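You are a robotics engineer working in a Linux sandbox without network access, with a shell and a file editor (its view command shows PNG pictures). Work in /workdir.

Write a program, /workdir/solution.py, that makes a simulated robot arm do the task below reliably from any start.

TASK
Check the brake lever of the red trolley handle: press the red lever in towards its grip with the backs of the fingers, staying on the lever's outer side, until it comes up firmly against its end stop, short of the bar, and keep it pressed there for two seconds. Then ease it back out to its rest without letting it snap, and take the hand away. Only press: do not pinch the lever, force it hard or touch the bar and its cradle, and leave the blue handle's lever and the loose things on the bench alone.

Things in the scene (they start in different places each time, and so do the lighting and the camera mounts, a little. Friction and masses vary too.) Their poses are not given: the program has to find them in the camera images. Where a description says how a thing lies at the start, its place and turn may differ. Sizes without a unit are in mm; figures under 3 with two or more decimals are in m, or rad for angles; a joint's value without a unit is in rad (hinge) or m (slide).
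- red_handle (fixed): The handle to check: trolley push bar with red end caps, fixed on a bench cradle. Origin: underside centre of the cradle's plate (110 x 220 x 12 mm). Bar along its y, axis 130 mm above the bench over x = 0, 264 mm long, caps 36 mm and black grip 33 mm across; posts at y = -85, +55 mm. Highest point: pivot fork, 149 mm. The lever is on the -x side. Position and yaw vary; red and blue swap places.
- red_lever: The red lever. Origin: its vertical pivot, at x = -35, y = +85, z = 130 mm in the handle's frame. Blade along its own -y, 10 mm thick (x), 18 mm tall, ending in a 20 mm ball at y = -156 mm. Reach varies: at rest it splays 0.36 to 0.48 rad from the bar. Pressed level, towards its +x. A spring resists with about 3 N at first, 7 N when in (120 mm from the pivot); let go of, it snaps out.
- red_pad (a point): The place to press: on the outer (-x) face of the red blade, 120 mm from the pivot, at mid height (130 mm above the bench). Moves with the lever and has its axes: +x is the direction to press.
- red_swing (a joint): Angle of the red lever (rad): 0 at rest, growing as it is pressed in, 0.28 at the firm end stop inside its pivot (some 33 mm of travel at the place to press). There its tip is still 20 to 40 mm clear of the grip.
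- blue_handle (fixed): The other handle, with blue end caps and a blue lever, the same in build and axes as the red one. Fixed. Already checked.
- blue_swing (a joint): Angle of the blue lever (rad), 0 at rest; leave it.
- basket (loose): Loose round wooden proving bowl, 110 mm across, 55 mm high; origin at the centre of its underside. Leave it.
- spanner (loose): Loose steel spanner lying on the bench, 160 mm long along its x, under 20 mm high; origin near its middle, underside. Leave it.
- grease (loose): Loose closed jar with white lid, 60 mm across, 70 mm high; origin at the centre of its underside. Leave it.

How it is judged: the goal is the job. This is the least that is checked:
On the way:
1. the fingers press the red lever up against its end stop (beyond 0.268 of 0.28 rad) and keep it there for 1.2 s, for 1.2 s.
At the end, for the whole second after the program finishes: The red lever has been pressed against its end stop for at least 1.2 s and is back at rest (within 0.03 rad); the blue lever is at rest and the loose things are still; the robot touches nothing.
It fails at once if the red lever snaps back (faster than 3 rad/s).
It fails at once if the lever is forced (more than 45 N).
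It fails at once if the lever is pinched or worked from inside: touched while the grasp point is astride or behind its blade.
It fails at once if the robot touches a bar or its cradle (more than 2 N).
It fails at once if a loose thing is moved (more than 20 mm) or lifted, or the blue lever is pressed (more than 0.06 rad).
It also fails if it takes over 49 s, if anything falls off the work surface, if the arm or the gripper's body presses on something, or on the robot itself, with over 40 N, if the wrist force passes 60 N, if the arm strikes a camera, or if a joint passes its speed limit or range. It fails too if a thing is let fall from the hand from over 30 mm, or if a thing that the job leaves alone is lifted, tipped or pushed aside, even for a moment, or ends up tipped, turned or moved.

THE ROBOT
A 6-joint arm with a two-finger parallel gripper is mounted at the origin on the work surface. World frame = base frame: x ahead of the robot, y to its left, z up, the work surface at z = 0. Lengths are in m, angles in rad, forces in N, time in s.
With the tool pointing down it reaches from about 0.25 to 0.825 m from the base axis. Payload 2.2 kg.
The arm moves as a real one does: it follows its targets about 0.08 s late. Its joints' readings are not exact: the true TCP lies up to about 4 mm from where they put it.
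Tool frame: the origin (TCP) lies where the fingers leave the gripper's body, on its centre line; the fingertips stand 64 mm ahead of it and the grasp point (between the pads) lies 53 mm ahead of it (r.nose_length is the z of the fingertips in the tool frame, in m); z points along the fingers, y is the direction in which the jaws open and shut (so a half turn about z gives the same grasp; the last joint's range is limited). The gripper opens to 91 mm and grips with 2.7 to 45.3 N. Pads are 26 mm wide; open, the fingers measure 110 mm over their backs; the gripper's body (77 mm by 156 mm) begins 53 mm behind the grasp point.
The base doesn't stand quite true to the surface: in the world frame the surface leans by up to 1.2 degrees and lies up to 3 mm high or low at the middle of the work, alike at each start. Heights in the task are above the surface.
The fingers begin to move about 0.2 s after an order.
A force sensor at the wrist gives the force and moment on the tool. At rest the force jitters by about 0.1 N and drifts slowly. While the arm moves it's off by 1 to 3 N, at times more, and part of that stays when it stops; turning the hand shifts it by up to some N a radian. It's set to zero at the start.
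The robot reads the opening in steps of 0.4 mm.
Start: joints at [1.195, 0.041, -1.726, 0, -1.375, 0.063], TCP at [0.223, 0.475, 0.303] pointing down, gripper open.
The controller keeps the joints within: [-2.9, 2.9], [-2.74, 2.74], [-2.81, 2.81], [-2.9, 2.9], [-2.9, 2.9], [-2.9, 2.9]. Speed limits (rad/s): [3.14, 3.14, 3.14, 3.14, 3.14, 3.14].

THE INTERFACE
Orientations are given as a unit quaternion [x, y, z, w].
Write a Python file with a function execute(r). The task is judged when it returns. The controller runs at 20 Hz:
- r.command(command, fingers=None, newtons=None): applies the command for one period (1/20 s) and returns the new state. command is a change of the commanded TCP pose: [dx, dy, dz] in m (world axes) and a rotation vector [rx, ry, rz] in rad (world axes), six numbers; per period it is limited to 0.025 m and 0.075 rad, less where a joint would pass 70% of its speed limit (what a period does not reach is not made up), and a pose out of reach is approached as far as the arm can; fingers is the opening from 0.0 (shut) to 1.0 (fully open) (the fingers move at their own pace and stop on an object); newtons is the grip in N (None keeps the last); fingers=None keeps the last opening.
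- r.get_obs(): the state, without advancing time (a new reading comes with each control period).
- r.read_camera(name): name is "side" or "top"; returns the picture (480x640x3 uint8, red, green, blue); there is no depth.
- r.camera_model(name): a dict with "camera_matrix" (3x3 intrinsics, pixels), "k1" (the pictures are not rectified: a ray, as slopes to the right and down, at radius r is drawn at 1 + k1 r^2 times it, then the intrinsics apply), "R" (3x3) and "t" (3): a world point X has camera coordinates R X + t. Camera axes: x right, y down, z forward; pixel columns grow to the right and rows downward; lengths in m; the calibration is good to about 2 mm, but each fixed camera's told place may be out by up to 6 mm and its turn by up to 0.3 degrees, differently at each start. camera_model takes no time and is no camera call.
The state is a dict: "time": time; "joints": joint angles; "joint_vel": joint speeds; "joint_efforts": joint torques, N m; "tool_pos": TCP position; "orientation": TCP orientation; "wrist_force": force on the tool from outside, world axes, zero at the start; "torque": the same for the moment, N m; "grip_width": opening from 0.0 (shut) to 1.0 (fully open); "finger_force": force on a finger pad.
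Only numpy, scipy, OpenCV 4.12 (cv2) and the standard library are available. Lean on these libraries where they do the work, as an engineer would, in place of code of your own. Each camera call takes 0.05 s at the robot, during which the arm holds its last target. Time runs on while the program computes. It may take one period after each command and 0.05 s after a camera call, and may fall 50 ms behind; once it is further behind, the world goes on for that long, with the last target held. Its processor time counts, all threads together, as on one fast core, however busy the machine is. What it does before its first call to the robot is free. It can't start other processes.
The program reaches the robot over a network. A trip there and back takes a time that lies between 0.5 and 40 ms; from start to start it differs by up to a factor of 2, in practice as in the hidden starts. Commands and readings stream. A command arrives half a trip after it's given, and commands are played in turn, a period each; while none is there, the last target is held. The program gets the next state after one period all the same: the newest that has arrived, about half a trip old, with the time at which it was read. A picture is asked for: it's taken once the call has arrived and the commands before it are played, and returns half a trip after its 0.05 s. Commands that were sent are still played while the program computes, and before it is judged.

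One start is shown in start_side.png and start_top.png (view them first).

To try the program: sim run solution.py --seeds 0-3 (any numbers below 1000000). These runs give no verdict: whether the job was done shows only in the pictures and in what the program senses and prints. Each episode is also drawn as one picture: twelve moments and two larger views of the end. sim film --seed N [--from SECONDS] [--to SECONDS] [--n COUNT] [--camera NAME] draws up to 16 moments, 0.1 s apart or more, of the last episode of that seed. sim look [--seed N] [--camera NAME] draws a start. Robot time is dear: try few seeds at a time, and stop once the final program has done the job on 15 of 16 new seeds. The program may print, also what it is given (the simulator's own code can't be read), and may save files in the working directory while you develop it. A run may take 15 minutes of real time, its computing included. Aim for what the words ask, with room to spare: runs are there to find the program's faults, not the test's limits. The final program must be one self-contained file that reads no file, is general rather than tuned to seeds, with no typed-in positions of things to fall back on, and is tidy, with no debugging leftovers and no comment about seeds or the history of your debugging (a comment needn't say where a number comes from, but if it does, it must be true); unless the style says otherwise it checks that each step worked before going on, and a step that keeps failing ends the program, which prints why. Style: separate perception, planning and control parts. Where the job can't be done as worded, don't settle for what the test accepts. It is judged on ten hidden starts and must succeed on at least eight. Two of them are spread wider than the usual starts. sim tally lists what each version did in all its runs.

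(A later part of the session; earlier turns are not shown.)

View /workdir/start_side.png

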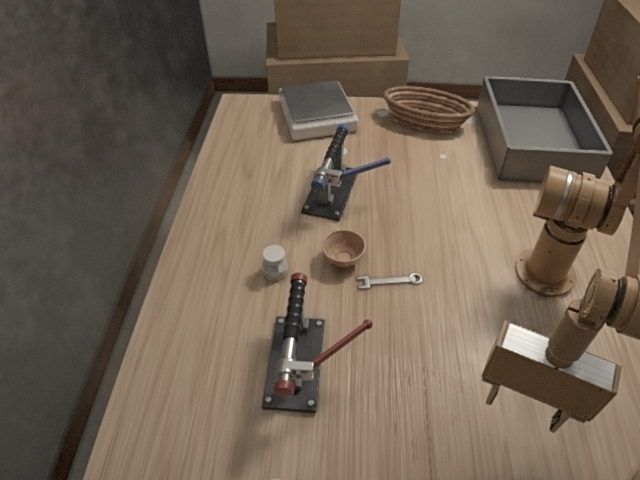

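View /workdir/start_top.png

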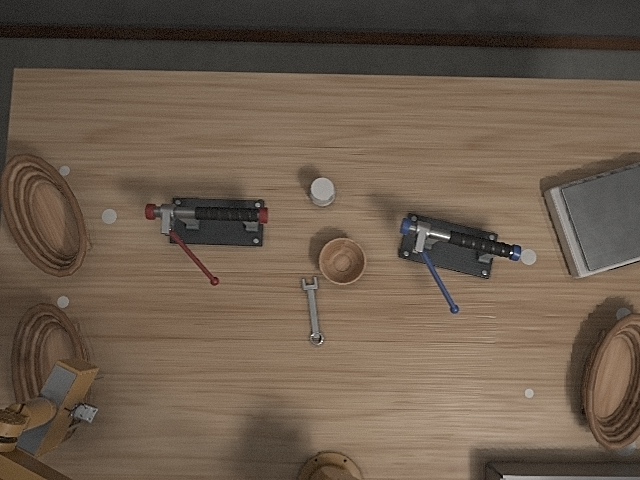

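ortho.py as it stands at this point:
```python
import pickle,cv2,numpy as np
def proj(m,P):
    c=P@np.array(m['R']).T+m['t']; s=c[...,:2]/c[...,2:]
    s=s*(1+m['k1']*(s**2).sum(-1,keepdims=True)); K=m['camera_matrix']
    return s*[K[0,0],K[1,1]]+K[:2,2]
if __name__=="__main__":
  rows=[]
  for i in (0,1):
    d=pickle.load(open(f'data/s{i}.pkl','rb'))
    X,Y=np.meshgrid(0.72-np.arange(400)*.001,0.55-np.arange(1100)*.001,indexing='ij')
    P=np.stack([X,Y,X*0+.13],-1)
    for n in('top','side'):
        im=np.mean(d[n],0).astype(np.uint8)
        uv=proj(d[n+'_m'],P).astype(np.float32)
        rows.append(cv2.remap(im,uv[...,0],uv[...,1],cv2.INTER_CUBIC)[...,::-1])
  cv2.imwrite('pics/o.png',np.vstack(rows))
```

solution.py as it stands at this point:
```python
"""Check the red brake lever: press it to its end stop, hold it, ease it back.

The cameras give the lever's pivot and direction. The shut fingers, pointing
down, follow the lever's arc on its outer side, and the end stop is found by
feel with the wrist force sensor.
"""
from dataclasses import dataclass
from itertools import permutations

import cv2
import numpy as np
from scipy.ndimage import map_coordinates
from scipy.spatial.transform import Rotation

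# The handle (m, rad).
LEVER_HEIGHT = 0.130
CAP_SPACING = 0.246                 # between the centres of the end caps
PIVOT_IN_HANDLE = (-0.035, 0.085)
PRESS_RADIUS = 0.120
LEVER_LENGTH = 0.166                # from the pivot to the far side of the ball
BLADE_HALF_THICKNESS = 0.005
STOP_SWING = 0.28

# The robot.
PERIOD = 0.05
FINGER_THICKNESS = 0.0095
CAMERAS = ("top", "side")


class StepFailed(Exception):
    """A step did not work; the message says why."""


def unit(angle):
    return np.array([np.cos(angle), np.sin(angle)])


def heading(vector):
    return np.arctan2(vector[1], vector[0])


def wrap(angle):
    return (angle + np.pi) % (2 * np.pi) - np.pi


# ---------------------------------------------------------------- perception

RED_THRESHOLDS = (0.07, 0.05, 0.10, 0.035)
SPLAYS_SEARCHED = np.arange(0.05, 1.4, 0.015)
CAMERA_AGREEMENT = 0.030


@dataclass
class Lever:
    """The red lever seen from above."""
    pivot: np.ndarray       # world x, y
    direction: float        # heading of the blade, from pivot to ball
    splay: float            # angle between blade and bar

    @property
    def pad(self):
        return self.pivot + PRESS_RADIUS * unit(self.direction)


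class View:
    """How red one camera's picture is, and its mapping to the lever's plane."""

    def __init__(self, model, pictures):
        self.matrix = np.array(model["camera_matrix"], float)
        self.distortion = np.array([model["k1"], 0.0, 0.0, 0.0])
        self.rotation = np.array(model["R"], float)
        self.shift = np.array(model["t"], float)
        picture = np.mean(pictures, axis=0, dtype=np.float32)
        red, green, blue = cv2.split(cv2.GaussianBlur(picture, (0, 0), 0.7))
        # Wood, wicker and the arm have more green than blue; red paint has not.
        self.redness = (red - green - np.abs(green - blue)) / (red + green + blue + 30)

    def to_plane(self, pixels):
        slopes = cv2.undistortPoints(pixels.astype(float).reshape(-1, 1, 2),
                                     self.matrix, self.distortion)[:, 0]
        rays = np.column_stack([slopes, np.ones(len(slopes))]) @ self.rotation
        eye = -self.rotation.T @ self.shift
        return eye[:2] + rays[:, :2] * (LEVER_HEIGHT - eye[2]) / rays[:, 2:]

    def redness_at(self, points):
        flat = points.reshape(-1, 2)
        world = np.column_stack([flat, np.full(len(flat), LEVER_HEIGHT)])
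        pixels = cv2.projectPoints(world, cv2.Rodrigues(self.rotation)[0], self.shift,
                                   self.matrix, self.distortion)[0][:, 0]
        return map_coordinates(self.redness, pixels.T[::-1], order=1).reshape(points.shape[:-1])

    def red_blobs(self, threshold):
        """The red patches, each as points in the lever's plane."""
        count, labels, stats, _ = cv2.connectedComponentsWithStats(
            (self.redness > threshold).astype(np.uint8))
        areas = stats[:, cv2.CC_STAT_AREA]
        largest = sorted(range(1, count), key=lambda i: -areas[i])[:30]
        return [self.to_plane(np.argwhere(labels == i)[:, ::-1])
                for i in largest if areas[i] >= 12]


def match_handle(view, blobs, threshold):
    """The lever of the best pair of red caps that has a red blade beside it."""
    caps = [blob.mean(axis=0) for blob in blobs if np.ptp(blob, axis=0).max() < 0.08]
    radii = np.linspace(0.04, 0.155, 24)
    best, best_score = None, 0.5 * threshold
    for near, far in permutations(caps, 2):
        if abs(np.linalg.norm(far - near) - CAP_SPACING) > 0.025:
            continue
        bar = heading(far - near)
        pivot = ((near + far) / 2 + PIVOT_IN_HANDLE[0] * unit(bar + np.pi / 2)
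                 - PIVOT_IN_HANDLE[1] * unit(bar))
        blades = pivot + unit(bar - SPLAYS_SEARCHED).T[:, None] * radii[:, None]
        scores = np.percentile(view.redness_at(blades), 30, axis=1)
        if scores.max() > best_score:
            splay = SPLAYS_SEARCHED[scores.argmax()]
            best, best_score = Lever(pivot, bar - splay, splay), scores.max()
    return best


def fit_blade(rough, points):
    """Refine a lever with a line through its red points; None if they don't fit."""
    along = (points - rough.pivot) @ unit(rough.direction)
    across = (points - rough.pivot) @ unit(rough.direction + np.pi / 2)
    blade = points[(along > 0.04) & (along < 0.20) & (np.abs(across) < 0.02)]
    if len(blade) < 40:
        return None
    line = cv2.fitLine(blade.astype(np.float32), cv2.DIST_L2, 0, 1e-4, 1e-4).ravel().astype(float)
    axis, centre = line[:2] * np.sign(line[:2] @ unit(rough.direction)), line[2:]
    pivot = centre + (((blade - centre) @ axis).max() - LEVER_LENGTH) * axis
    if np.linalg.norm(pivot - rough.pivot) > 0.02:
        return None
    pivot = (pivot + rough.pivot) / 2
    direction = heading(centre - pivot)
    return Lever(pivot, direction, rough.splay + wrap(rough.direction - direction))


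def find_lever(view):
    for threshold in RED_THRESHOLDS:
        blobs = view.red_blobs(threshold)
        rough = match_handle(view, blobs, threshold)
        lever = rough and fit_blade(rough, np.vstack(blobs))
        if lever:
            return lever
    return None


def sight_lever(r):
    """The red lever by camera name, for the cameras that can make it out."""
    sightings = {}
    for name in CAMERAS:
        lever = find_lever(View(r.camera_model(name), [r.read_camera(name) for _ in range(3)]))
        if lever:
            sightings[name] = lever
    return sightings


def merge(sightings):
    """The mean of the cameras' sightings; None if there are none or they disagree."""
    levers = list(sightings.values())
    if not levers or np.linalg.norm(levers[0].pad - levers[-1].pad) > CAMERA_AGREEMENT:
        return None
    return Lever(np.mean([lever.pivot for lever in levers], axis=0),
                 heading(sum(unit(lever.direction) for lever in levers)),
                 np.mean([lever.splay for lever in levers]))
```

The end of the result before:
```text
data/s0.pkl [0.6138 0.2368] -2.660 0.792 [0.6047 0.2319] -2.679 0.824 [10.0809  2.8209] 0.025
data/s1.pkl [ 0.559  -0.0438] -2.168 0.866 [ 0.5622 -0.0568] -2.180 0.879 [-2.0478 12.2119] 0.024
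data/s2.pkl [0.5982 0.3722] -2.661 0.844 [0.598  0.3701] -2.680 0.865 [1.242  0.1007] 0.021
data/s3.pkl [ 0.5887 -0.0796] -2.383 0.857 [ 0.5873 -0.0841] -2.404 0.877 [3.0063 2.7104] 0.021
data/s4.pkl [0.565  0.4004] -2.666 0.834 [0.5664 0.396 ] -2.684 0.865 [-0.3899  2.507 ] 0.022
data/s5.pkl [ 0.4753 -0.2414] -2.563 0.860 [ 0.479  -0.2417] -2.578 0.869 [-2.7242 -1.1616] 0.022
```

```bash
cd /workdir; ls; sim run exp.py --seeds 2; ls data; python3 -c "import matplotlib; print(1)"
```

```text
cap.py
col.py
data
exp.py
exp_tail.py
off.py
ortho.py
perc.py
pics
solution.py
start_side.png
start_top.png
seed 2: ran (26.47 s)
  peaks (forces smoothed over 0.04 s; joint_speed as a share of its limit): {'wrist_N': 14.5, 'joint_speed': 0.1}
  printed:
    {'top': Lever(pivot=array([0.59821352, 0.37222387]), direction=np.float64(-2.660688165056932), splay=np.float64(0.8438363638243983)), 'side': Lever(pivot=array([0.5980174 , 0.37007086]), direction=np.float64(-2.679884103095155), splay=np.float64(0.8654579063028273))}
    0.035900000000000154 14.101893798086913
seed 2 drawn, picture: /workdir/pics/film_7_2.png
1 run
e_371.pkl
s0.pkl
s1.pkl
s2.pkl
s3.pkl
s4.pkl
s5.pkl
Traceback (most recent call last):
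  File "<string>", line 1, in <module>
    import matplotlib; print(1)
    ^^^^^^^^^^^^^^^^^
ModuleNotFoundError: No module named 'matplotlib'
```

```bash
cd /workdir; cat > an.py <<'E'
import pickle,sys,numpy as np,cv2, solution as S
np.set_printoptions(precision=2,suppress=True,linewidth=160)
d=pickle.load(open(sys.argv[1],'rb'));L=d['L']
for i,(tag,s,p,y,o) in enumerate(d['log']):
    a=L['direction']+s/.12; M=np.array([[*S.unit(a+np.pi/2),0],[*S.unit(a),0],[0,0,1]])
    f=-M@(o['wrist_force']-d['f0'])
    if i%6==0 or (f[0]>7.5 and tag!='hold'): print(tag,'%.2f s=%.1f'%(o['time'],s*1e3),M@(o['tool_pos']-p)*1e3,f,M@o['torque'],round(o['grip_width'],3))
rows=[]
for k,v in d['pics'].items():
    print(k,[S.find_lever(S.View(d['m'][n],[v[n]])) for n in v])
    rows.append(np.hstack(list(v.values())))
cv2.imwrite('pics/e.png',np.vstack(rows)[...,::-1])
E
python3 an.py data/e_371.pkl
```

View /workdir/pics/e.png

View /workdir/pics/film_7_2.png

```text
go 0.57 s=0.0 [-0.02  0.02  0.01] [-0.    0.02  0.01] [-0.01 -0.01  0.01] 1.002
go 0.87 s=0.0 [-2.69  2.2   1.29] [-0.07 -0.01 -0.01] [-0.01 -0.01 -0.  ] 0.917
go 1.17 s=0.0 [-7.07  4.37  3.52] [-0.02 -0.49 -0.22] [-0.01 -0.   -0.01] 0.558
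go 1.47 s=0.0 [-10.77   7.84   5.25] [0.03 0.26 0.91] [-0.01 -0.02 -0.01] 0.19
go 1.77 s=0.0 [-13.2   11.43   1.75] [-0.71  0.03  0.67] [ 0.01 -0.   -0.02] 0.004
go 2.07 s=0.0 [-13.44  14.46  -1.46] [-0.7   0.32  0.81] [ 0.02 -0.01  0.01] 0.004
go 2.37 s=0.0 [-12.53  13.66  -1.46] [ 0.58 -0.27  0.07] [-0.01  0.01 -0.01] 0.004
go 2.67 s=0.0 [-10.53   8.64   1.59] [ 0.46 -0.85  0.38] [0.02 0.02 0.  ] 0.004
go 2.97 s=0.0 [-6.46  4.69  1.55] [-0.57 -0.08 -0.33] [ 0.01  0.01 -0.  ] 0.004
go 3.27 s=0.0 [-2.13  1.3   1.1 ] [-0.34 -0.25 -0.01] [-0.    0.02 -0.01] 0.004
down 3.57 s=0.0 [-0.22 -0.22  0.89] [-0.3  -0.06 -0.14] [-0.    0.01  0.  ] 0.004
down 3.87 s=0.0 [-0.51 -1.6   7.67] [-0.11 -0.24 -0.65] [-0.01  0.02  0.  ] 0.004
down 4.17 s=0.0 [-0.56 -1.76 13.84] [ 1.01 -1.24 -0.44] [-0.    0.01  0.01] 0.004
down 4.47 s=0.0 [-0.26 -0.37 12.01] [ 0.71 -0.12 -0.12] [-0.    0.01 -0.  ] 0.004
down 4.77 s=0.0 [-0.2  -0.12  5.65] [-0.12  0.45  0.32] [0. 0. 0.] 0.004
wait 5.07 s=-25.0 [ 0.07 -0.32  0.82] [-0.05 -0.14  0.2 ] [0.01 0.02 0.  ] 0.004
wait 5.37 s=-25.0 [ 0.04 -0.34  0.83] [ 0.01 -0.03  0.07] [0.01 0.02 0.01] 0.004
press 5.85 s=-24.1 [-0.86 -0.45  0.82] [-0.12 -0.08 -0.03] [ 0.01  0.02 -0.  ] 0.004
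press 6.15 s=-22.3 [-0.91  0.15 -0.64] [ 0.28  0.14 -0.05] [ 0.01  0.02 -0.  ] 0.004
press 6.45 s=-20.5 [-0.72 -0.09 -0.82] [-0.15 -0.05 -0.16] [-0.01  0.01 -0.01] 0.004
press 6.75 s=-18.7 [-0.73 -0.21  0.64] [-0.04  0.44  0.2 ] [-0.    0.02  0.01] 0.004
press 7.05 s=-16.9 [-0.79 -0.36  0.8 ] [ 0.02 -0.12 -0.11] [-0.01  0.02 -0.01] 0.004
press 7.35 s=-15.1 [-0.75 -0.27  0.82] [ 0.48 -0.4   0.11] [-0.    0.01 -0.01] 0.004
press 7.65 s=-13.3 [-0.81 -0.41  0.83] [-0.1  -0.33  0.08] [ 0.    0.   -0.01] 0.004
press 7.95 s=-11.5 [-0.76 -0.33  0.83] [-0.16 -0.36  0.01] [-0.01  0.   -0.02] 0.004
press 8.25 s=-9.7 [-0.71 -0.26  0.82] [ 0.23 -0.11 -0.03] [-0.01  0.01 -0.01] 0.004
press 8.55 s=-7.9 [-0.77 -0.4   0.82] [-0.19  0.13  0.28] [ 0.01  0.01 -0.01] 0.004
press 8.85 s=-6.1 [-0.72 -0.34  0.83] [-0.19 -0.01 -0.12] [0.   0.01 0.01] 0.004
press 9.15 s=-4.3 [-0.78 -0.23  0.79] [-0.4  -0.03  0.17] [ 0.01  0.01 -0.  ] 0.004
press 9.45 s=-2.5 [-0.91 -0.39  0.78] [-0.11 -0.13 -0.11] [-0.01  0.01 -0.01] 0.004
press 9.75 s=-0.7 [-0.89 -0.32  0.77] [-0.16  0.03 -0.2 ] [ 0.    0.01 -0.02] 0.004
press 10.05 s=1.1 [-0.95 -0.28  0.81] [ 1.1   0.08 -0.13] [ 0.01 -0.17 -0.02] 0.004
press 10.35 s=2.9 [-1.59 -0.28  0.82] [3.4  0.33 0.76] [ 0.07 -0.55 -0.04] 0.004
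press 10.65 s=4.7 [-1.1  -0.26  0.8 ] [3.67 0.7  0.68] [ 0.06 -0.6  -0.03] 0.004
press 10.95 s=6.5 [-1.01 -0.24  0.77] [ 3.65 -0.02  0.2 ] [ 0.01 -0.65 -0.01] 0.004
press 11.25 s=8.3 [-0.98 -0.25  0.8 ] [4.53 0.01 0.1 ] [ 0.06 -0.68 -0.01] 0.004
press 11.55 s=10.1 [-0.99 -0.23  0.78] [ 4.54 -0.31 -0.22] [-0.02 -0.74 -0.01] 0.004
press 11.85 s=11.9 [-0.98 -0.24  0.81] [ 4.48  0.24 -0.39] [ 0.   -0.78  0.01] 0.004
press 12.15 s=13.7 [-1.   -0.25  0.79] [ 5.27  0.   -0.18] [-0.06 -0.81  0.01] 0.004
press 12.45 s=15.5 [-1.07 -0.24  0.8 ] [ 5.2   0.01 -0.3 ] [-0.01 -0.84  0.01] 0.004
press 12.75 s=17.3 [-1.13 -0.24  0.81] [ 5.43  0.29 -0.36] [ 0.02 -0.89  0.01] 0.004
press 13.05 s=19.1 [-1.18 -0.26  0.8 ] [ 5.85 -0.29 -0.73] [-0.09 -0.92  0.01] 0.004
press 13.35 s=20.9 [-1.24 -0.26  0.79] [ 5.94 -0.27 -0.22] [-0.03 -0.96 -0.  ] 0.004
press 13.65 s=22.7 [-1.33 -0.27  0.78] [ 6.12  0.19 -0.67] [-0.03 -0.99  0.01] 0.004
press 13.95 s=24.5 [-1.4  -0.28  0.78] [ 6.4   0.03 -0.52] [-0.01 -1.02  0.01] 0.004
press 14.25 s=26.3 [-1.45 -0.27  0.79] [ 6.58  0.14 -0.55] [-0.02 -1.08  0.02] 0.004
press 14.55 s=28.1 [-1.54 -0.27  0.79] [ 7.06  0.34 -0.36] [ 0.06 -1.09  0.02] 0.004
press 14.85 s=29.9 [-1.63 -0.27  0.8 ] [ 7.11  1.4  -0.02] [ 0.23 -1.12  0.04] 0.004
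press 15.05 s=31.1 [-1.65 -0.29  0.81] [ 7.5   1.22 -0.62] [ 0.18 -1.13  0.03] 0.004
press 15.10 s=31.4 [-1.66 -0.29  0.82] [ 8.11  1.35 -0.49] [ 0.23 -1.13  0.04] 0.004
press 15.15 s=31.7 [-1.69 -0.26  0.81] [ 7.67  1.63 -0.54] [ 0.27 -1.13  0.03] 0.004
press 15.20 s=32.0 [-1.73 -0.28  0.83] [ 7.66  2.11 -0.19] [ 0.32 -1.14  0.03] 0.004
press 15.25 s=32.3 [-1.74 -0.27  0.79] [ 7.68  1.07 -0.47] [ 0.18 -1.15  0.03] 0.004
press 15.30 s=32.6 [-1.74 -0.28  0.83] [ 7.58  1.4  -0.57] [ 0.21 -1.16  0.04] 0.004
press 15.35 s=32.9 [-1.74 -0.28  0.84] [ 7.68  1.83 -0.49] [ 0.27 -1.17  0.02] 0.004
press 15.45 s=33.5 [-1.77 -0.25  0.81] [ 7.32  2.6  -0.64] [ 0.39 -1.17  0.04] 0.004
press 15.50 s=33.8 [-1.83 -0.25  0.81] [ 7.79  3.07 -0.49] [ 0.46 -1.17  0.04] 0.004
press 15.55 s=34.1 [-1.93 -0.28  0.79] [ 9.35  1.93 -1.16] [ 0.29 -1.42  0.03] 0.004
press 15.60 s=34.4 [-2.17 -0.29  0.8 ] [10.34  1.47 -1.28] [ 0.24 -1.58 -0.  ] 0.004
press 15.65 s=34.7 [-2.44 -0.3   0.77] [10.25  1.36 -1.57] [ 0.17 -1.57 -0.03] 0.004
press 15.70 s=35.0 [-2.68 -0.33  0.8 ] [10.82  1.12 -2.39] [ 0.16 -1.68 -0.05] 0.004
press 15.75 s=35.3 [-2.95 -0.37  0.81] [11.76  0.76 -2.69] [ 0.12 -1.81 -0.08] 0.004
press 15.80 s=35.6 [-3.22 -0.36  0.76] [12.44  0.76 -3.25] [ 0.09 -1.9  -0.09] 0.004
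press 15.85 s=35.9 [-3.48 -0.38  0.77] [13.24  0.43 -3.68] [ 0.04 -2.   -0.1 ] 0.004
hold 16.05 s=35.9 [-3.44 -0.31  0.76] [14.2  -0.31 -4.84] [-0.09 -2.16 -0.15] 0.004
hold 16.35 s=35.9 [-3.44 -0.32  0.76] [14.15 -0.21 -4.87] [-0.09 -2.15 -0.13] 0.004
hold 16.65 s=35.9 [-3.45 -0.29  0.72] [14.2  -0.32 -4.88] [-0.1  -2.16 -0.12] 0.004
hold 16.95 s=35.9 [-3.41 -0.31  0.74] [14.15 -0.29 -4.75] [-0.11 -2.15 -0.14] 0.004
hold 17.25 s=35.9 [-3.44 -0.34  0.77] [14.16 -0.27 -4.79] [-0.09 -2.16 -0.14] 0.004
hold 17.55 s=35.9 [-3.43 -0.33  0.77] [14.23 -0.34 -4.77] [-0.09 -2.17 -0.13] 0.004
hold 17.85 s=35.9 [-3.44 -0.32  0.76] [14.1  -0.31 -4.8 ] [-0.1  -2.16 -0.14] 0.004
back 18.08 s=35.3 [-2.84 -0.23  0.73] [14.13 -0.29 -4.8 ] [-0.1  -2.17 -0.14] 0.004
back 18.13 s=34.7 [-2.25 -0.13  0.71] [14.2  -0.44 -4.79] [-0.12 -2.18 -0.14] 0.004
back 18.18 s=34.1 [-1.62 -0.1   0.77] [13.62  0.06 -4.66] [-0.05 -2.11 -0.13] 0.004
back 18.23 s=33.5 [-1.02 -0.07  0.8 ] [13.16  1.18 -4.29] [ 0.11 -2.06 -0.08] 0.004
back 18.28 s=32.9 [-0.4  -0.01  0.79] [13.16  2.33 -3.82] [ 0.3  -2.03 -0.03] 0.004
back 18.33 s=32.3 [0.18 0.03 0.8 ] [13.21  3.29 -3.03] [ 0.48 -2.03  0.03] 0.004
back 18.38 s=31.7 [0.76 0.07 0.78] [12.95  4.21 -2.63] [ 0.62 -2.04  0.1 ] 0.004
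back 18.43 s=31.1 [1.22 0.06 0.78] [11.5   2.85 -2.76] [ 0.45 -1.77  0.1 ] 0.004
back 18.48 s=30.5 [1.72 0.08 0.79] [ 9.79  3.26 -1.81] [ 0.5  -1.5   0.11] 0.004
back 18.53 s=29.9 [2.18 0.09 0.78] [ 8.24  3.59 -1.01] [ 0.57 -1.27  0.11] 0.004
back 18.58 s=29.3 [2.61 0.1  0.76] [ 7.79  2.4  -1.58] [ 0.37 -1.16  0.11] 0.004
back 18.63 s=28.7 [2.9  0.09 0.79] [ 7.51  2.29 -1.42] [ 0.38 -1.16  0.11] 0.004
back 18.93 s=25.1 [3.42 0.05 0.74] [ 7.07 -0.08 -2.48] [-0.01 -1.11  0.08] 0.004
back 19.23 s=21.5 [3.57 0.02 0.73] [ 6.3  -1.65 -2.7 ] [-0.24 -1.03  0.06] 0.004
back 19.53 s=17.9 [3.7  0.05 0.72] [ 5.99 -1.15 -2.13] [-0.14 -0.97  0.05] 0.004
back 19.83 s=14.3 [3.8  0.13 0.76] [ 5.34  1.46 -1.13] [ 0.26 -0.9   0.08] 0.004
back 20.13 s=10.7 [3.94 0.19 0.78] [ 5.1   2.82 -0.31] [ 0.47 -0.83  0.08] 0.004
back 20.43 s=7.1 [4.15 0.44 0.82] [4.61 4.79 0.16] [ 0.79 -0.76  0.11] 0.004
back 20.73 s=3.5 [4.43 1.03 0.77] [ 4.32  3.68 -0.1 ] [ 0.65 -0.69  0.08] 0.004
back 21.03 s=-0.1 [4.76 1.63 0.81] [ 4.27  3.99 -0.31] [ 0.58 -0.64  0.08] 0.004
back 21.33 s=-3.7 [4.45 1.75 0.49] [ 3.56 -2.67 -2.89] [-0.39 -0.51  0.02] 0.004
back 21.63 s=-7.3 [2.61 0.09 0.29] [-0.13 -0.37 -0.12] [-0.01  0.02 -0.01] 0.004
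back 21.93 s=-10.9 [ 1.31 -0.07  0.71] [-0.8  -0.07 -0.06] [-0.    0.   -0.01] 0.004
back 22.23 s=-14.5 [ 1.23 -0.11  0.8 ] [-0.26 -0.   -0.07] [-0.01  0.01  0.01] 0.004
back 22.53 s=-18.1 [ 1.24 -0.11  0.83] [-0.54 -0.13  0.23] [ 0.01 -0.   -0.  ] 0.004
back 22.83 s=-21.7 [ 1.23 -0.1   0.83] [ 0.09 -0.5   0.08] [ 0.    0.   -0.01] 0.004
back 23.13 s=-25.3 [ 1.21 -0.09  0.84] [-0.38 -0.54 -0.58] [0.01 0.02 0.  ] 0.004
wait2 23.43 s=-25.3 [-0.2  -0.24  0.82] [ 0.   -0.19 -0.12] [0.02 0.01 0.  ] 0.004
up 23.73 s=0.0 [-0.35 -0.21  0.54] [ 0.06 -0.18 -0.27] [0.01 0.02 0.  ] 0.004
up 24.03 s=0.0 [-0.2   0.39 -8.33] [-0.14 -0.29  0.67] [ 0.01  0.01 -0.  ] 0.004
up 24.33 s=0.0 [ -0.33  -0.12 -11.62] [-0.21 -0.61 -0.45] [0.01 0.02 0.01] 0.004
up 24.63 s=0.0 [-0.31 -0.29 -9.4 ] [-0.47 -0.21  0.25] [-0.01  0.03  0.  ] 0.004
up 24.93 s=0.0 [-0.34 -0.3  -2.79] [ 0.22 -0.09  0.06] [ 0.    0.01 -0.02] 0.004
pre [None, None]
hold [None, None]
```

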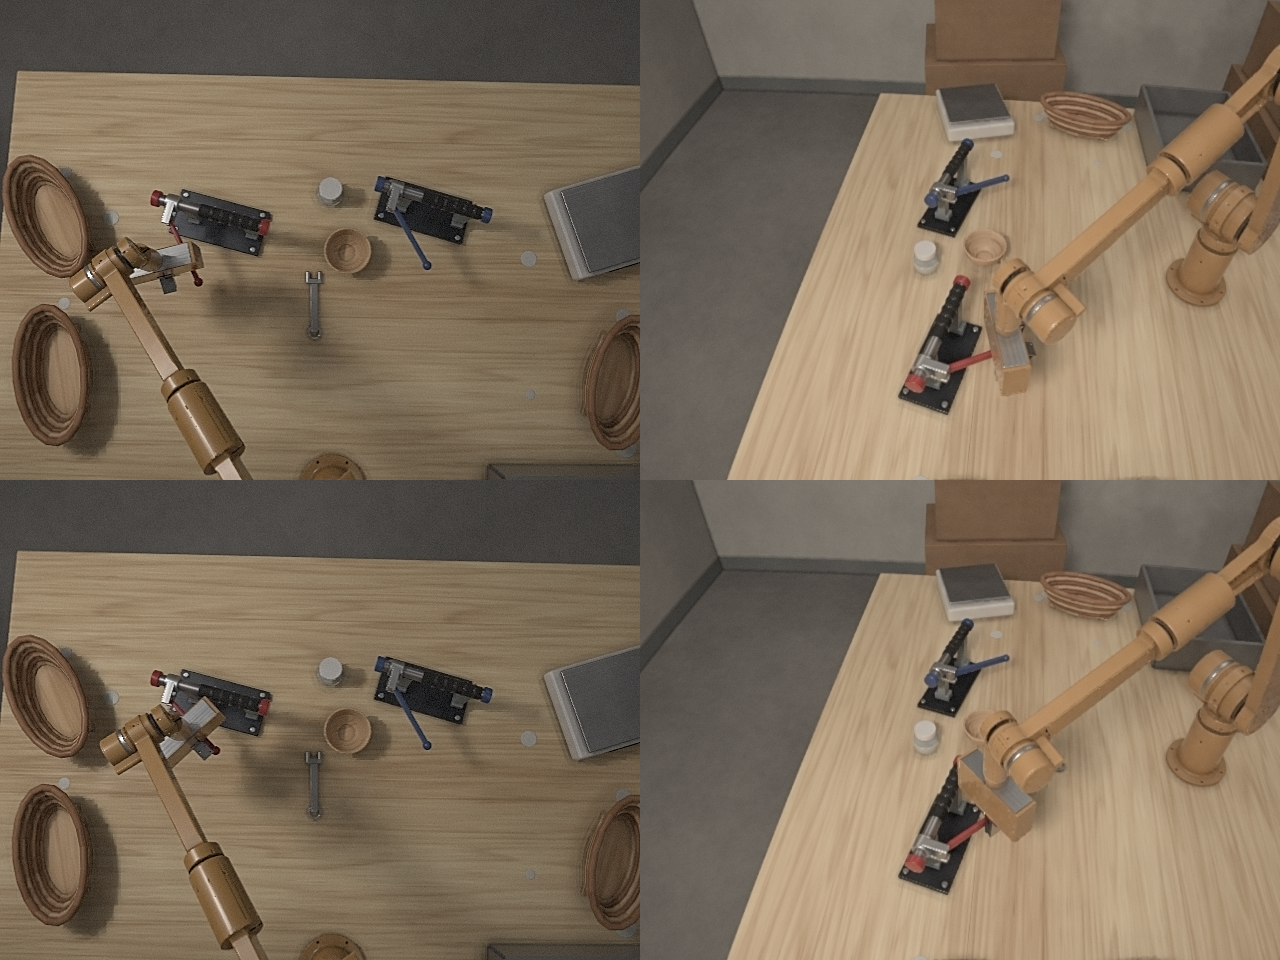

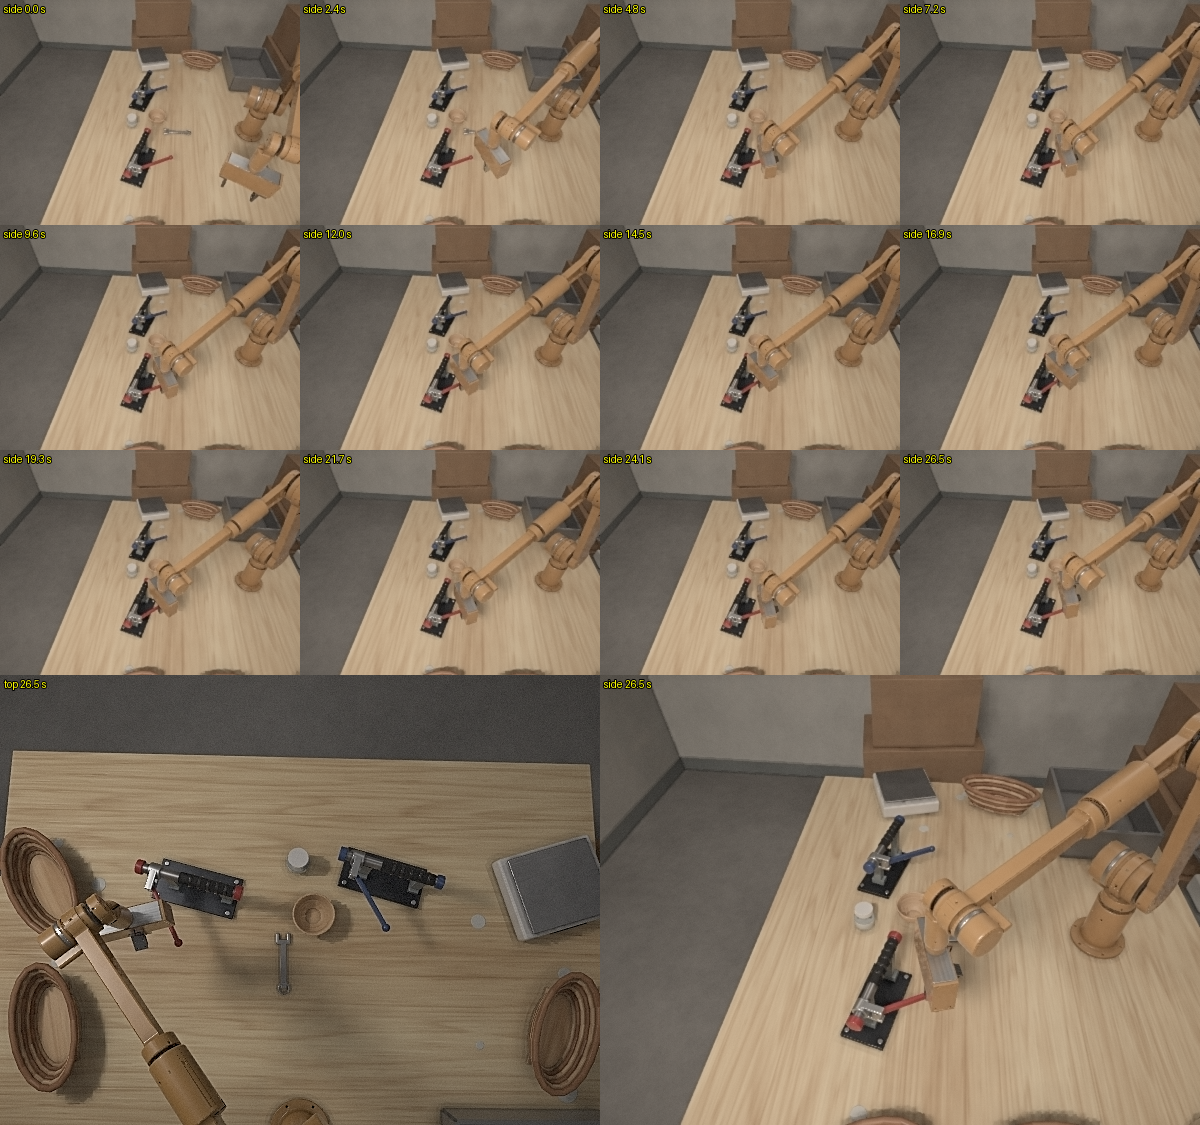

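```bash
cd /workdir; sed -i 's/^CAMERA_AGREEMENT = 0.030/CAMERA_AGREEMENT = 0.045/' perc.py; cp perc.py solution.py; cat >> solution.py <<'E'


def locate_lever(r):
    """The red lever, and the sightings that it was merged from."""
    for _ in range(3):
        sightings = sight_lever(r)
        lever = merge(sightings)
        if lever:
            return lever, sightings
    raise StepFailed("the cameras do not show the red lever, or disagree on its place")


def swing_since(r, before):
    """How far in the lever is, compared camera by camera with earlier sightings."""
    for _ in range(3):
        swings = [wrap(lever.direction - before[name].direction)
                  for name, lever in sight_lever(r).items() if name in before]
        if swings:
            return np.mean(swings)
    raise StepFailed("the cameras do not show whether the lever is back at rest")


# ------------------------------------------------------------------ planning

TIP_PRESS_HEIGHT = LEVER_HEIGHT - 0.020     # fingers span the blade, body clears the fork
TIP_TRAVEL_HEIGHT = 0.200
STANDOFF = 0.025
WRIST_TURN_LIMIT = 2.4


@dataclass
class Pose:
    """A TCP pose with the fingers pointing down."""
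    position: np.ndarray
    yaw: float              # heading of the tool's x axis

    @property
    def rotation(self):
        return Rotation.from_euler("xz", [np.pi, self.yaw])


class Stroke:
    """The arc on which the back of a finger stays flat on the place to press.

    Travel is measured along the arc, inwards from where the lever was seen.
    """

    def __init__(self, lever, nose_length, present_yaw):
        self.lever = lever
        self.nose_length = nose_length
        # Either finger will do. The last joint is near the middle of its range
        # when the tool's x axis points away from the base.
        outwards = heading(lever.pad)
        turns = [wrap(lever.direction + flip - outwards) for flip in (0.0, np.pi)]
        self.rest_yaw = min((outwards + turn for turn in turns if abs(turn) < WRIST_TURN_LIMIT),
                            key=lambda yaw: abs(yaw - present_yaw))

    def inwards(self, travel):
        return unit(self.lever.direction + travel / PRESS_RADIUS + np.pi / 2)

    def pose(self, travel, tip_height=TIP_PRESS_HEIGHT):
        swing = travel / PRESS_RADIUS
        place = (self.lever.pivot + PRESS_RADIUS * unit(self.lever.direction + swing)
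                 - (BLADE_HALF_THICKNESS + FINGER_THICKNESS) * self.inwards(travel))
        return Pose(np.append(place, tip_height + self.nose_length), self.rest_yaw + swing)

    def travel_at(self, position):
        rest = heading(self.pose(0.0).position[:2] - self.lever.pivot)
        return PRESS_RADIUS * wrap(heading(position[:2] - self.lever.pivot) - rest)


def free_path(start, goal, speed, turn_rate=0.7):
    """Poses, one per period, that ease from start to goal round the robot's base."""
    def cylindrical(pose):
        x, y, z = pose.position
        return np.array([np.hypot(x, y), np.arctan2(y, x), z, pose.yaw])

    first, last = cylindrical(start), cylindrical(goal)
    change = last - first
    length = np.linalg.norm(change[:3] * [1.0, max(first[0], last[0]), 1.0])
    duration = max(length / speed, abs(change[3]) / turn_rate,
                   abs(change[3] - change[1]) / turn_rate, 1.0)
    phases = np.linspace(0.0, np.pi, int(duration / PERIOD) + 2)[1:]
    points = first + np.outer((1 - np.cos(phases)) / 2, change)
    return [Pose(np.append(radius * unit(azimuth), z), yaw) for radius, azimuth, z, yaw in points]


# ------------------------------------------------------------------- control

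TRANSIT_SPEED = 0.22
VERTICAL_SPEED = 0.06
STROKE_SPEED = 0.010
CREEP_SPEED = 0.004

GRIP_FORCE = 30.0
TOUCH_FORCE = 2.2
CREEP_FORCE = 10.0          # more than the spring alone gives
FIRM_FORCE = 16.0
HOLD_FORCES = (14.0, 22.0)
BUMP_FORCE = 8.0
OVERLOAD_FORCE = 32.0

ARRIVAL_TOLERANCE = 0.005
SIGHTING_TOLERANCE = 0.020
TRAVEL_TOLERANCE = 0.009
STOP_GIVE = 0.003           # the most that a firm stop yields under the fingers
REST_TOLERANCE = 0.03
HOLD_TIME = 2.2
LAST_RETRY_TIME = 20.0      # a later attempt would not finish in time


class Arm:
    """Drives the robot to absolute poses, with the fingers shut."""

    def __init__(self, r):
        self.r = r
        self.state = r.get_obs()
        self.target = self.pose
        self.force_zero = np.zeros(3)

    @property
    def pose(self):
        x_axis = Rotation.from_quat(self.state["orientation"]).apply([1.0, 0.0, 0.0])
        return Pose(np.array(self.state["tool_pos"]), heading(x_axis))

    @property
    def force(self):
        return self.state["wrist_force"] - self.force_zero

    def step(self, target):
        change = np.append(target.position - self.target.position,
                           (target.rotation * self.target.rotation.inv()).as_rotvec())
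        self.state = self.r.command(change, fingers=0.0, newtons=GRIP_FORCE)
        self.target = target

    def wait(self, seconds):
        """Keep still; returns the mean force meanwhile."""
        forces = []
        for _ in range(round(seconds / PERIOD)):
            self.step(self.target)
            forces.append(self.force)
        return np.mean(forces, axis=0)

    def zero_force(self):
        self.force_zero = self.force_zero + self.wait(0.25)

    def move(self, goal, speed, force_limit=OVERLOAD_FORCE):
        for _ in range(3):
            for pose in free_path(self.target, goal, speed):
                self.step(pose)
                if np.linalg.norm(self.force) > force_limit:
                    self.step(Pose(self.pose.position, pose.yaw))
                    raise StepFailed("the hand bumped into something")
            self.wait(0.25)
            reached = self.pose
            yaw_error = wrap(reached.yaw - goal.yaw)
            if (np.linalg.norm(reached.position - goal.position) < ARRIVAL_TOLERANCE
                    and abs(yaw_error) < 0.05):
                return
            # The controller drops what it cannot follow: go on from where the arm is.
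            self.target = Pose(reached.position, goal.yaw + yaw_error)
        raise StepFailed(f"the arm does not reach {goal.position.round(3)}")


class Press:
    """One press of the lever along a stroke."""

    def __init__(self, arm, stroke):
        self.arm = arm
        self.stroke = stroke
        self.travel = -STANDOFF

    @property
    def resistance(self):
        return -self.arm.force[:2] @ self.stroke.inwards(self.travel)

    @property
    def measured_travel(self):
        return self.stroke.travel_at(self.arm.pose.position)

    def advance(self, speed):
        self.travel += speed * PERIOD
        self.arm.step(self.stroke.pose(self.travel))
        if speed >= 0 and np.linalg.norm(self.arm.force) > OVERLOAD_FORCE:
            raise StepFailed("the force on the fingers grew too high")

    def touch(self):
        """Close in until the spring is felt; returns the travel at which it began."""
        felt = []
        while len(felt) < 6:
            if not felt and self.travel > SIGHTING_TOLERANCE:
                raise StepFailed("the lever was not felt where it was seen")
            self.advance(STROKE_SPEED)
            felt = felt + [self.measured_travel] if self.resistance > TOUCH_FORCE else []
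        return felt[0]

    def push_to_stop(self, touched_at):
        full_travel = STOP_SWING * PRESS_RADIUS
        while self.resistance < FIRM_FORCE:
            if self.measured_travel > full_travel + SIGHTING_TOLERANCE:
                raise StepFailed("the lever met no end stop")
            self.advance(STROKE_SPEED if self.resistance < CREEP_FORCE else CREEP_SPEED)
        moved = self.measured_travel - touched_at
        if moved < full_travel - TRAVEL_TOLERANCE:
            raise StepFailed(f"the lever jammed after {moved * 1000:.0f} mm")
        print(f"End stop after {moved * 1000:.1f} mm of travel.")

    def hold(self):
        forces, travels = [], []
        for _ in range(round(HOLD_TIME / PERIOD)):
            shortfall = np.clip(self.resistance, *HOLD_FORCES) - self.resistance
            self.advance(np.sign(shortfall) * CREEP_SPEED / 2)
            forces.append(self.resistance)
            travels.append(self.measured_travel)
        if min(forces) < CREEP_FORCE or np.ptp(travels) > STOP_GIVE:
            raise StepFailed("the lever did not stay firmly against its stop")
        print(f"Held for {HOLD_TIME} s with {min(forces):.1f} to {max(forces):.1f} N.")

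    def ease_off(self):
        while self.travel > -STANDOFF:
            self.advance(-STROKE_SPEED)

    def run(self):
        """Whatever happens, the lever is let out gently before the hand lifts."""
        above = self.stroke.pose(-STANDOFF, TIP_TRAVEL_HEIGHT)
        self.arm.move(above, TRANSIT_SPEED)
        self.arm.zero_force()
        if self.arm.state["grip_width"] > 0.05:
            raise StepFailed("the fingers did not shut")
        try:
            self.arm.move(self.stroke.pose(-STANDOFF), VERTICAL_SPEED, BUMP_FORCE)
            self.arm.zero_force()
            self.push_to_stop(self.touch())
            self.hold()
        finally:
            self.ease_off()
            self.arm.move(above, VERTICAL_SPEED, force_limit=np.inf)


# ------------------------------------------------------------------- the job

def check_lever(r, arm, home):
    lever, sightings = locate_lever(r)
    print(f"Red lever: pivot at {lever.pivot.round(3)}, splay {lever.splay:.2f} rad, "
          f"seen from {' and '.join(sightings)}.")
    try:
        Press(arm, Stroke(lever, r.nose_length, home.yaw)).run()
    finally:
        arm.move(home, TRANSIT_SPEED)
    swing = swing_since(r, sightings)
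    if abs(swing) > REST_TOLERANCE:
        raise StepFailed(f"the lever ended {swing:.3f} rad from its rest")
    print(f"Lever back at rest ({swing:+.3f} rad), hand clear.")


def execute(r):
    arm = Arm(r)
    home = arm.pose
    for _ in range(2):
        try:
            check_lever(r, arm, home)
            return
        except StepFailed as failure:
            print(f"Attempt failed: {failure}.")
        if r.get_obs()["time"] > LAST_RETRY_TIME:
            break
    print("Giving up: the lever check was not completed.")
E
cat > wrap_tail.py <<'E'

import pickle
_ex=execute
def execute(r):
    log=[];pics=[]
    class W:
        nose_length=r.nose_length
        def get_obs(s): return r.get_obs()
        def camera_model(s,n): return r.camera_model(n)
        def read_camera(s,n):
            p=r.read_camera(n); pics.append((n,p)); return p
        def command(s,*a,**k):
            o=r.command(*a,**k); log.append(o); return o
    hp={}
    h=getattr(Press,'_h',Press.hold); Press._h=h
    def hold(self):
        h(self); hp.update({n:[r.read_camera(n) for _ in range(2)] for n in CAMERAS}); hp['i']=len(log)-1; hp['f0']=self.arm.force_zero
    Press.hold=hold
    _ex(W())
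    d=dict(log=log,hold=hp)
    for n in CAMERAS:
        d[n]=[p for m,p in pics if m==n][:3]; d[n+'_m']=r.camera_model(n)
    k="%08x"%(int(abs(np.array(d["top_m"]["t"]).sum())*1e8)); print(k)
    pickle.dump(d,open(f'/workdir/data/sw_{k}.pkl','wb'))
E
cat solution.py wrap_tail.py > dev.py; sim run dev.py --seeds 0-1;  sim run dev.py --seeds 5
```

```text
seed 0: ran (25.98 s)
  peaks (forces smoothed over 0.04 s; joint_speed as a share of its limit): {'wrist_N': 19.63, 'joint_speed': 0.2}
  printed:
    Red lever: pivot at [0.609 0.234], splay 0.81 rad, seen from top and side.
    End stop after 34.4 mm of travel.
    Held for 2.2 s with 16.8 to 17.4 N.
    Lever back at rest (+0.000 rad), hand clear.
    0b7470d5
seed 1: ran (29.49 s)
  peaks (forces smoothed over 0.04 s; joint_speed as a share of its limit): {'wrist_N': 21.49, 'joint_speed': 0.21}
  printed:
    Red lever: pivot at [ 0.561 -0.05 ], splay 0.87 rad, seen from top and side.
    End stop after 33.3 mm of travel.
    Held for 2.2 s with 16.9 to 17.4 N.
    Lever back at rest (+0.001 rad), hand clear.
    0bae2660
seed 0 drawn, picture: /workdir/pics/film_9_0.png
seed 1 drawn, picture: /workdir/pics/film_9_1.png
2 run
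seed 5: ran (31.52 s)
  peaks (forces smoothed over 0.04 s; joint_speed as a share of its limit): {'wrist_N': 21.14, 'joint_speed': 0.21}
  printed:
    Red lever: pivot at [ 0.477 -0.242], splay 0.86 rad, seen from top and side.
    End stop after 33.8 mm of travel.
    Held for 2.2 s with 16.8 to 17.5 N.
    Lever back at rest (+0.000 rad), hand clear.
    0b86d32a
seed 5 drawn, picture: /workdir/pics/film_10_5.png
1 run
```

```bash
cd /workdir; cat > an2.py <<'E'
import pickle,glob,numpy as np,cv2, solution as S
from ortho import proj
np.set_printoptions(precision=3,suppress=True,linewidth=170)
rows=[]
for f in sorted(glob.glob('data/sw_*.pkl')):
    d=pickle.load(open(f,'rb'));h=d['hold'];log=d['log']
    L=S.merge({n:S.find_lever(S.View(d[n+'_m'],d[n])) for n in S.CAMERAS}); st=S.Stroke(L,.0643,1.13)
    s=np.array([st.travel_at(o['tool_pos']) for o in log]); F=np.array([o['wrist_force']-h['f0'] for o in log]);T=np.array([o['torque'] for o in log])
    z=np.array([o['tool_pos'][2] for o in log]); low=z<.177
    Rz=np.array([-F[i,:2]@st.inwards(s[i]) for i in range(len(s))]); c=low&(Rz>2.5)
    i=h['i']; Fh=F[i-20:i].mean(0);Th=T[i-20:i].mean(0)
    print(f,L.pad,'touch',s[c][0],'stop',s[i],'last',s[c][-1],'arm',np.linalg.norm(Th[:2])/np.linalg.norm(Fh[:2]),Fh,'max rad/s',np.abs(np.diff(s))[c[1:]].max()/.05/.12,'q6',log[i]['joints'])
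    print(Rz[low][::3].round(1))
    row=[]
    for n in S.CAMERAS:
        u,v=proj(d[n+'_m'],np.r_[L.pad*.6+L.pivot*.4,.15]).astype(int)
        row.append(cv2.resize(np.mean(h[n],0).astype(np.uint8)[v-60:v+60,u-80:u+80,::-1],None,fx=4,fy=4,interpolation=cv2.INTER_CUBIC))
    rows.append(np.hstack(row))
cv2.imwrite('pics/e.png',np.vstack(rows))
E
python3 an2.py
```

View /workdir/pics/e.png

```text
data/sw_0b7470d5.pkl [0.502 0.18 ] touch 0.0016647868453198633 stop 0.0360630855671485 last 0.0018616954342057567 arm 0.1521528078545643 [-14.266  10.155   9.849] max rad/s 0.11302351864441282 q6 [ 0.363  0.175 -1.843  0.001 -1.127 -0.443]
[ 0.1  0.1 -0.2 -0.  -0.   0.2  0.2 -0.3  0.5  0.2 -0.4  0.3  0.5  0.5  0.3  0.3  0.4  0.5  0.8  0.4  0.6  0.1  3.   3.6  3.8  3.9  4.   3.9  4.3  4.4  4.2  4.7  4.6
  4.8  4.8  5.   4.7  5.   5.6  6.1  6.1  5.7  6.3  5.7  6.5  6.6 13.  15.  16.7 17.2 17.3 17.3 17.2 17.4 17.3 17.3 17.2 17.2 17.2 17.2 17.2 17.3 17.3 17.2 16.  14.5
  9.   6.8  7.2  6.8  7.   7.1  6.8  6.7  5.9  6.1  6.3  5.6  5.6  5.6  5.4  5.5  5.   4.4  4.7  4.3  3.9  4.1  4.3  4.   3.4 -0.2 -0.4 -0.2  0.5  0.3 -0.1 -0.1  0.6
  0.1  0.1  0.4 -0.  -0.1  0.  -0.3 -0.2 -0.1]
data/sw_0b86d32a.pkl [ 0.376 -0.306] touch 0.0043123384446263555 stop 0.03826015043419947 last 0.004261985337097264 arm 0.159449648722474 [-14.848   9.141  12.192] max rad/s 0.15281152865480147 q6 [-0.632  0.112 -1.911 -0.    -1.128 -1.544]
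[-0.2  0.   0.  -0.1  0.1 -0.1 -0.1 -0.3  0.2  0.2 -0.   0.2  0.5  0.  -0.1  0.1  0.1  0.1 -0.2 -0.1  0.3 -0.  -0.1 -0.1  3.4  3.6  3.3  3.8  3.8  4.1  4.2  4.6  4.7
  5.1  4.7  5.   4.9  5.3  5.5  5.2  6.1  5.8  6.2  6.3  6.3  6.8  6.6 11.7 14.6 16.8 17.2 17.2 17.3 17.3 17.3 17.3 17.3 17.2 17.4 17.2 17.2 17.2 17.3 17.3 17.3 16.3
 14.7  7.3  6.   5.6  5.9  5.7  5.1  5.   5.3  4.8  4.6  4.5  4.5  4.4  4.6  4.   3.4  3.6  3.2  2.9  3.3  2.9  2.7  0.7 -0.6 -0.3 -0.3 -0.8 -0.5 -0.4  0.1 -0.4 -0.1
 -0.5 -0.  -0.1 -0.1 -0.1  0.  -0.3 -0.3 -0.2 -0.3  0. ]
data/sw_0bae2660.pkl [ 0.493 -0.149] touch 0.006027147870759233 stop 0.039332878384570315 last 0.007916281408975755 arm 0.1631679702319455 [-17.616   0.855  11.826] max rad/s 0.16084569503267004 q6 [-0.246  0.186 -1.829 -0.001 -1.136 -1.561]
[-0.1  0.1 -0.1 -0.   0.  -0.6 -0.1  0.1  0.3  0.3 -0.1 -0.1  0.  -0.3 -0.1 -0.2 -0.4  0.2  0.   0.2 -0.2  0.2 -0.5 -0.3 -0.   2.1  3.   3.3  3.7  3.7  3.6  3.9  4.3
  4.4  4.6  4.7  4.7  5.2  5.   5.6  5.3  5.7  5.7  6.   6.1  6.7  6.8  8.3 12.8 15.6 17.2 17.2 17.2 17.2 17.2 17.2 17.2 17.1 17.2 17.3 17.2 17.2 17.1 17.2 17.2 16.9
 15.9 12.9  6.   5.6  5.6  5.4  4.8  4.7  4.7  4.2  4.   4.4  4.4  3.8  3.9  3.5  3.4  3.7  2.8  3.   2.7  2.7  2.2  0.5 -0.5  0.1 -0.6 -0.3 -0.2 -0.3 -0.7 -0.6 -0.4
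 -0.2 -0.5 -0.5 -0.4  0.  -0.2 -0.3 -0.1 -0.2 -0.7 -0.3 -0.1]
```

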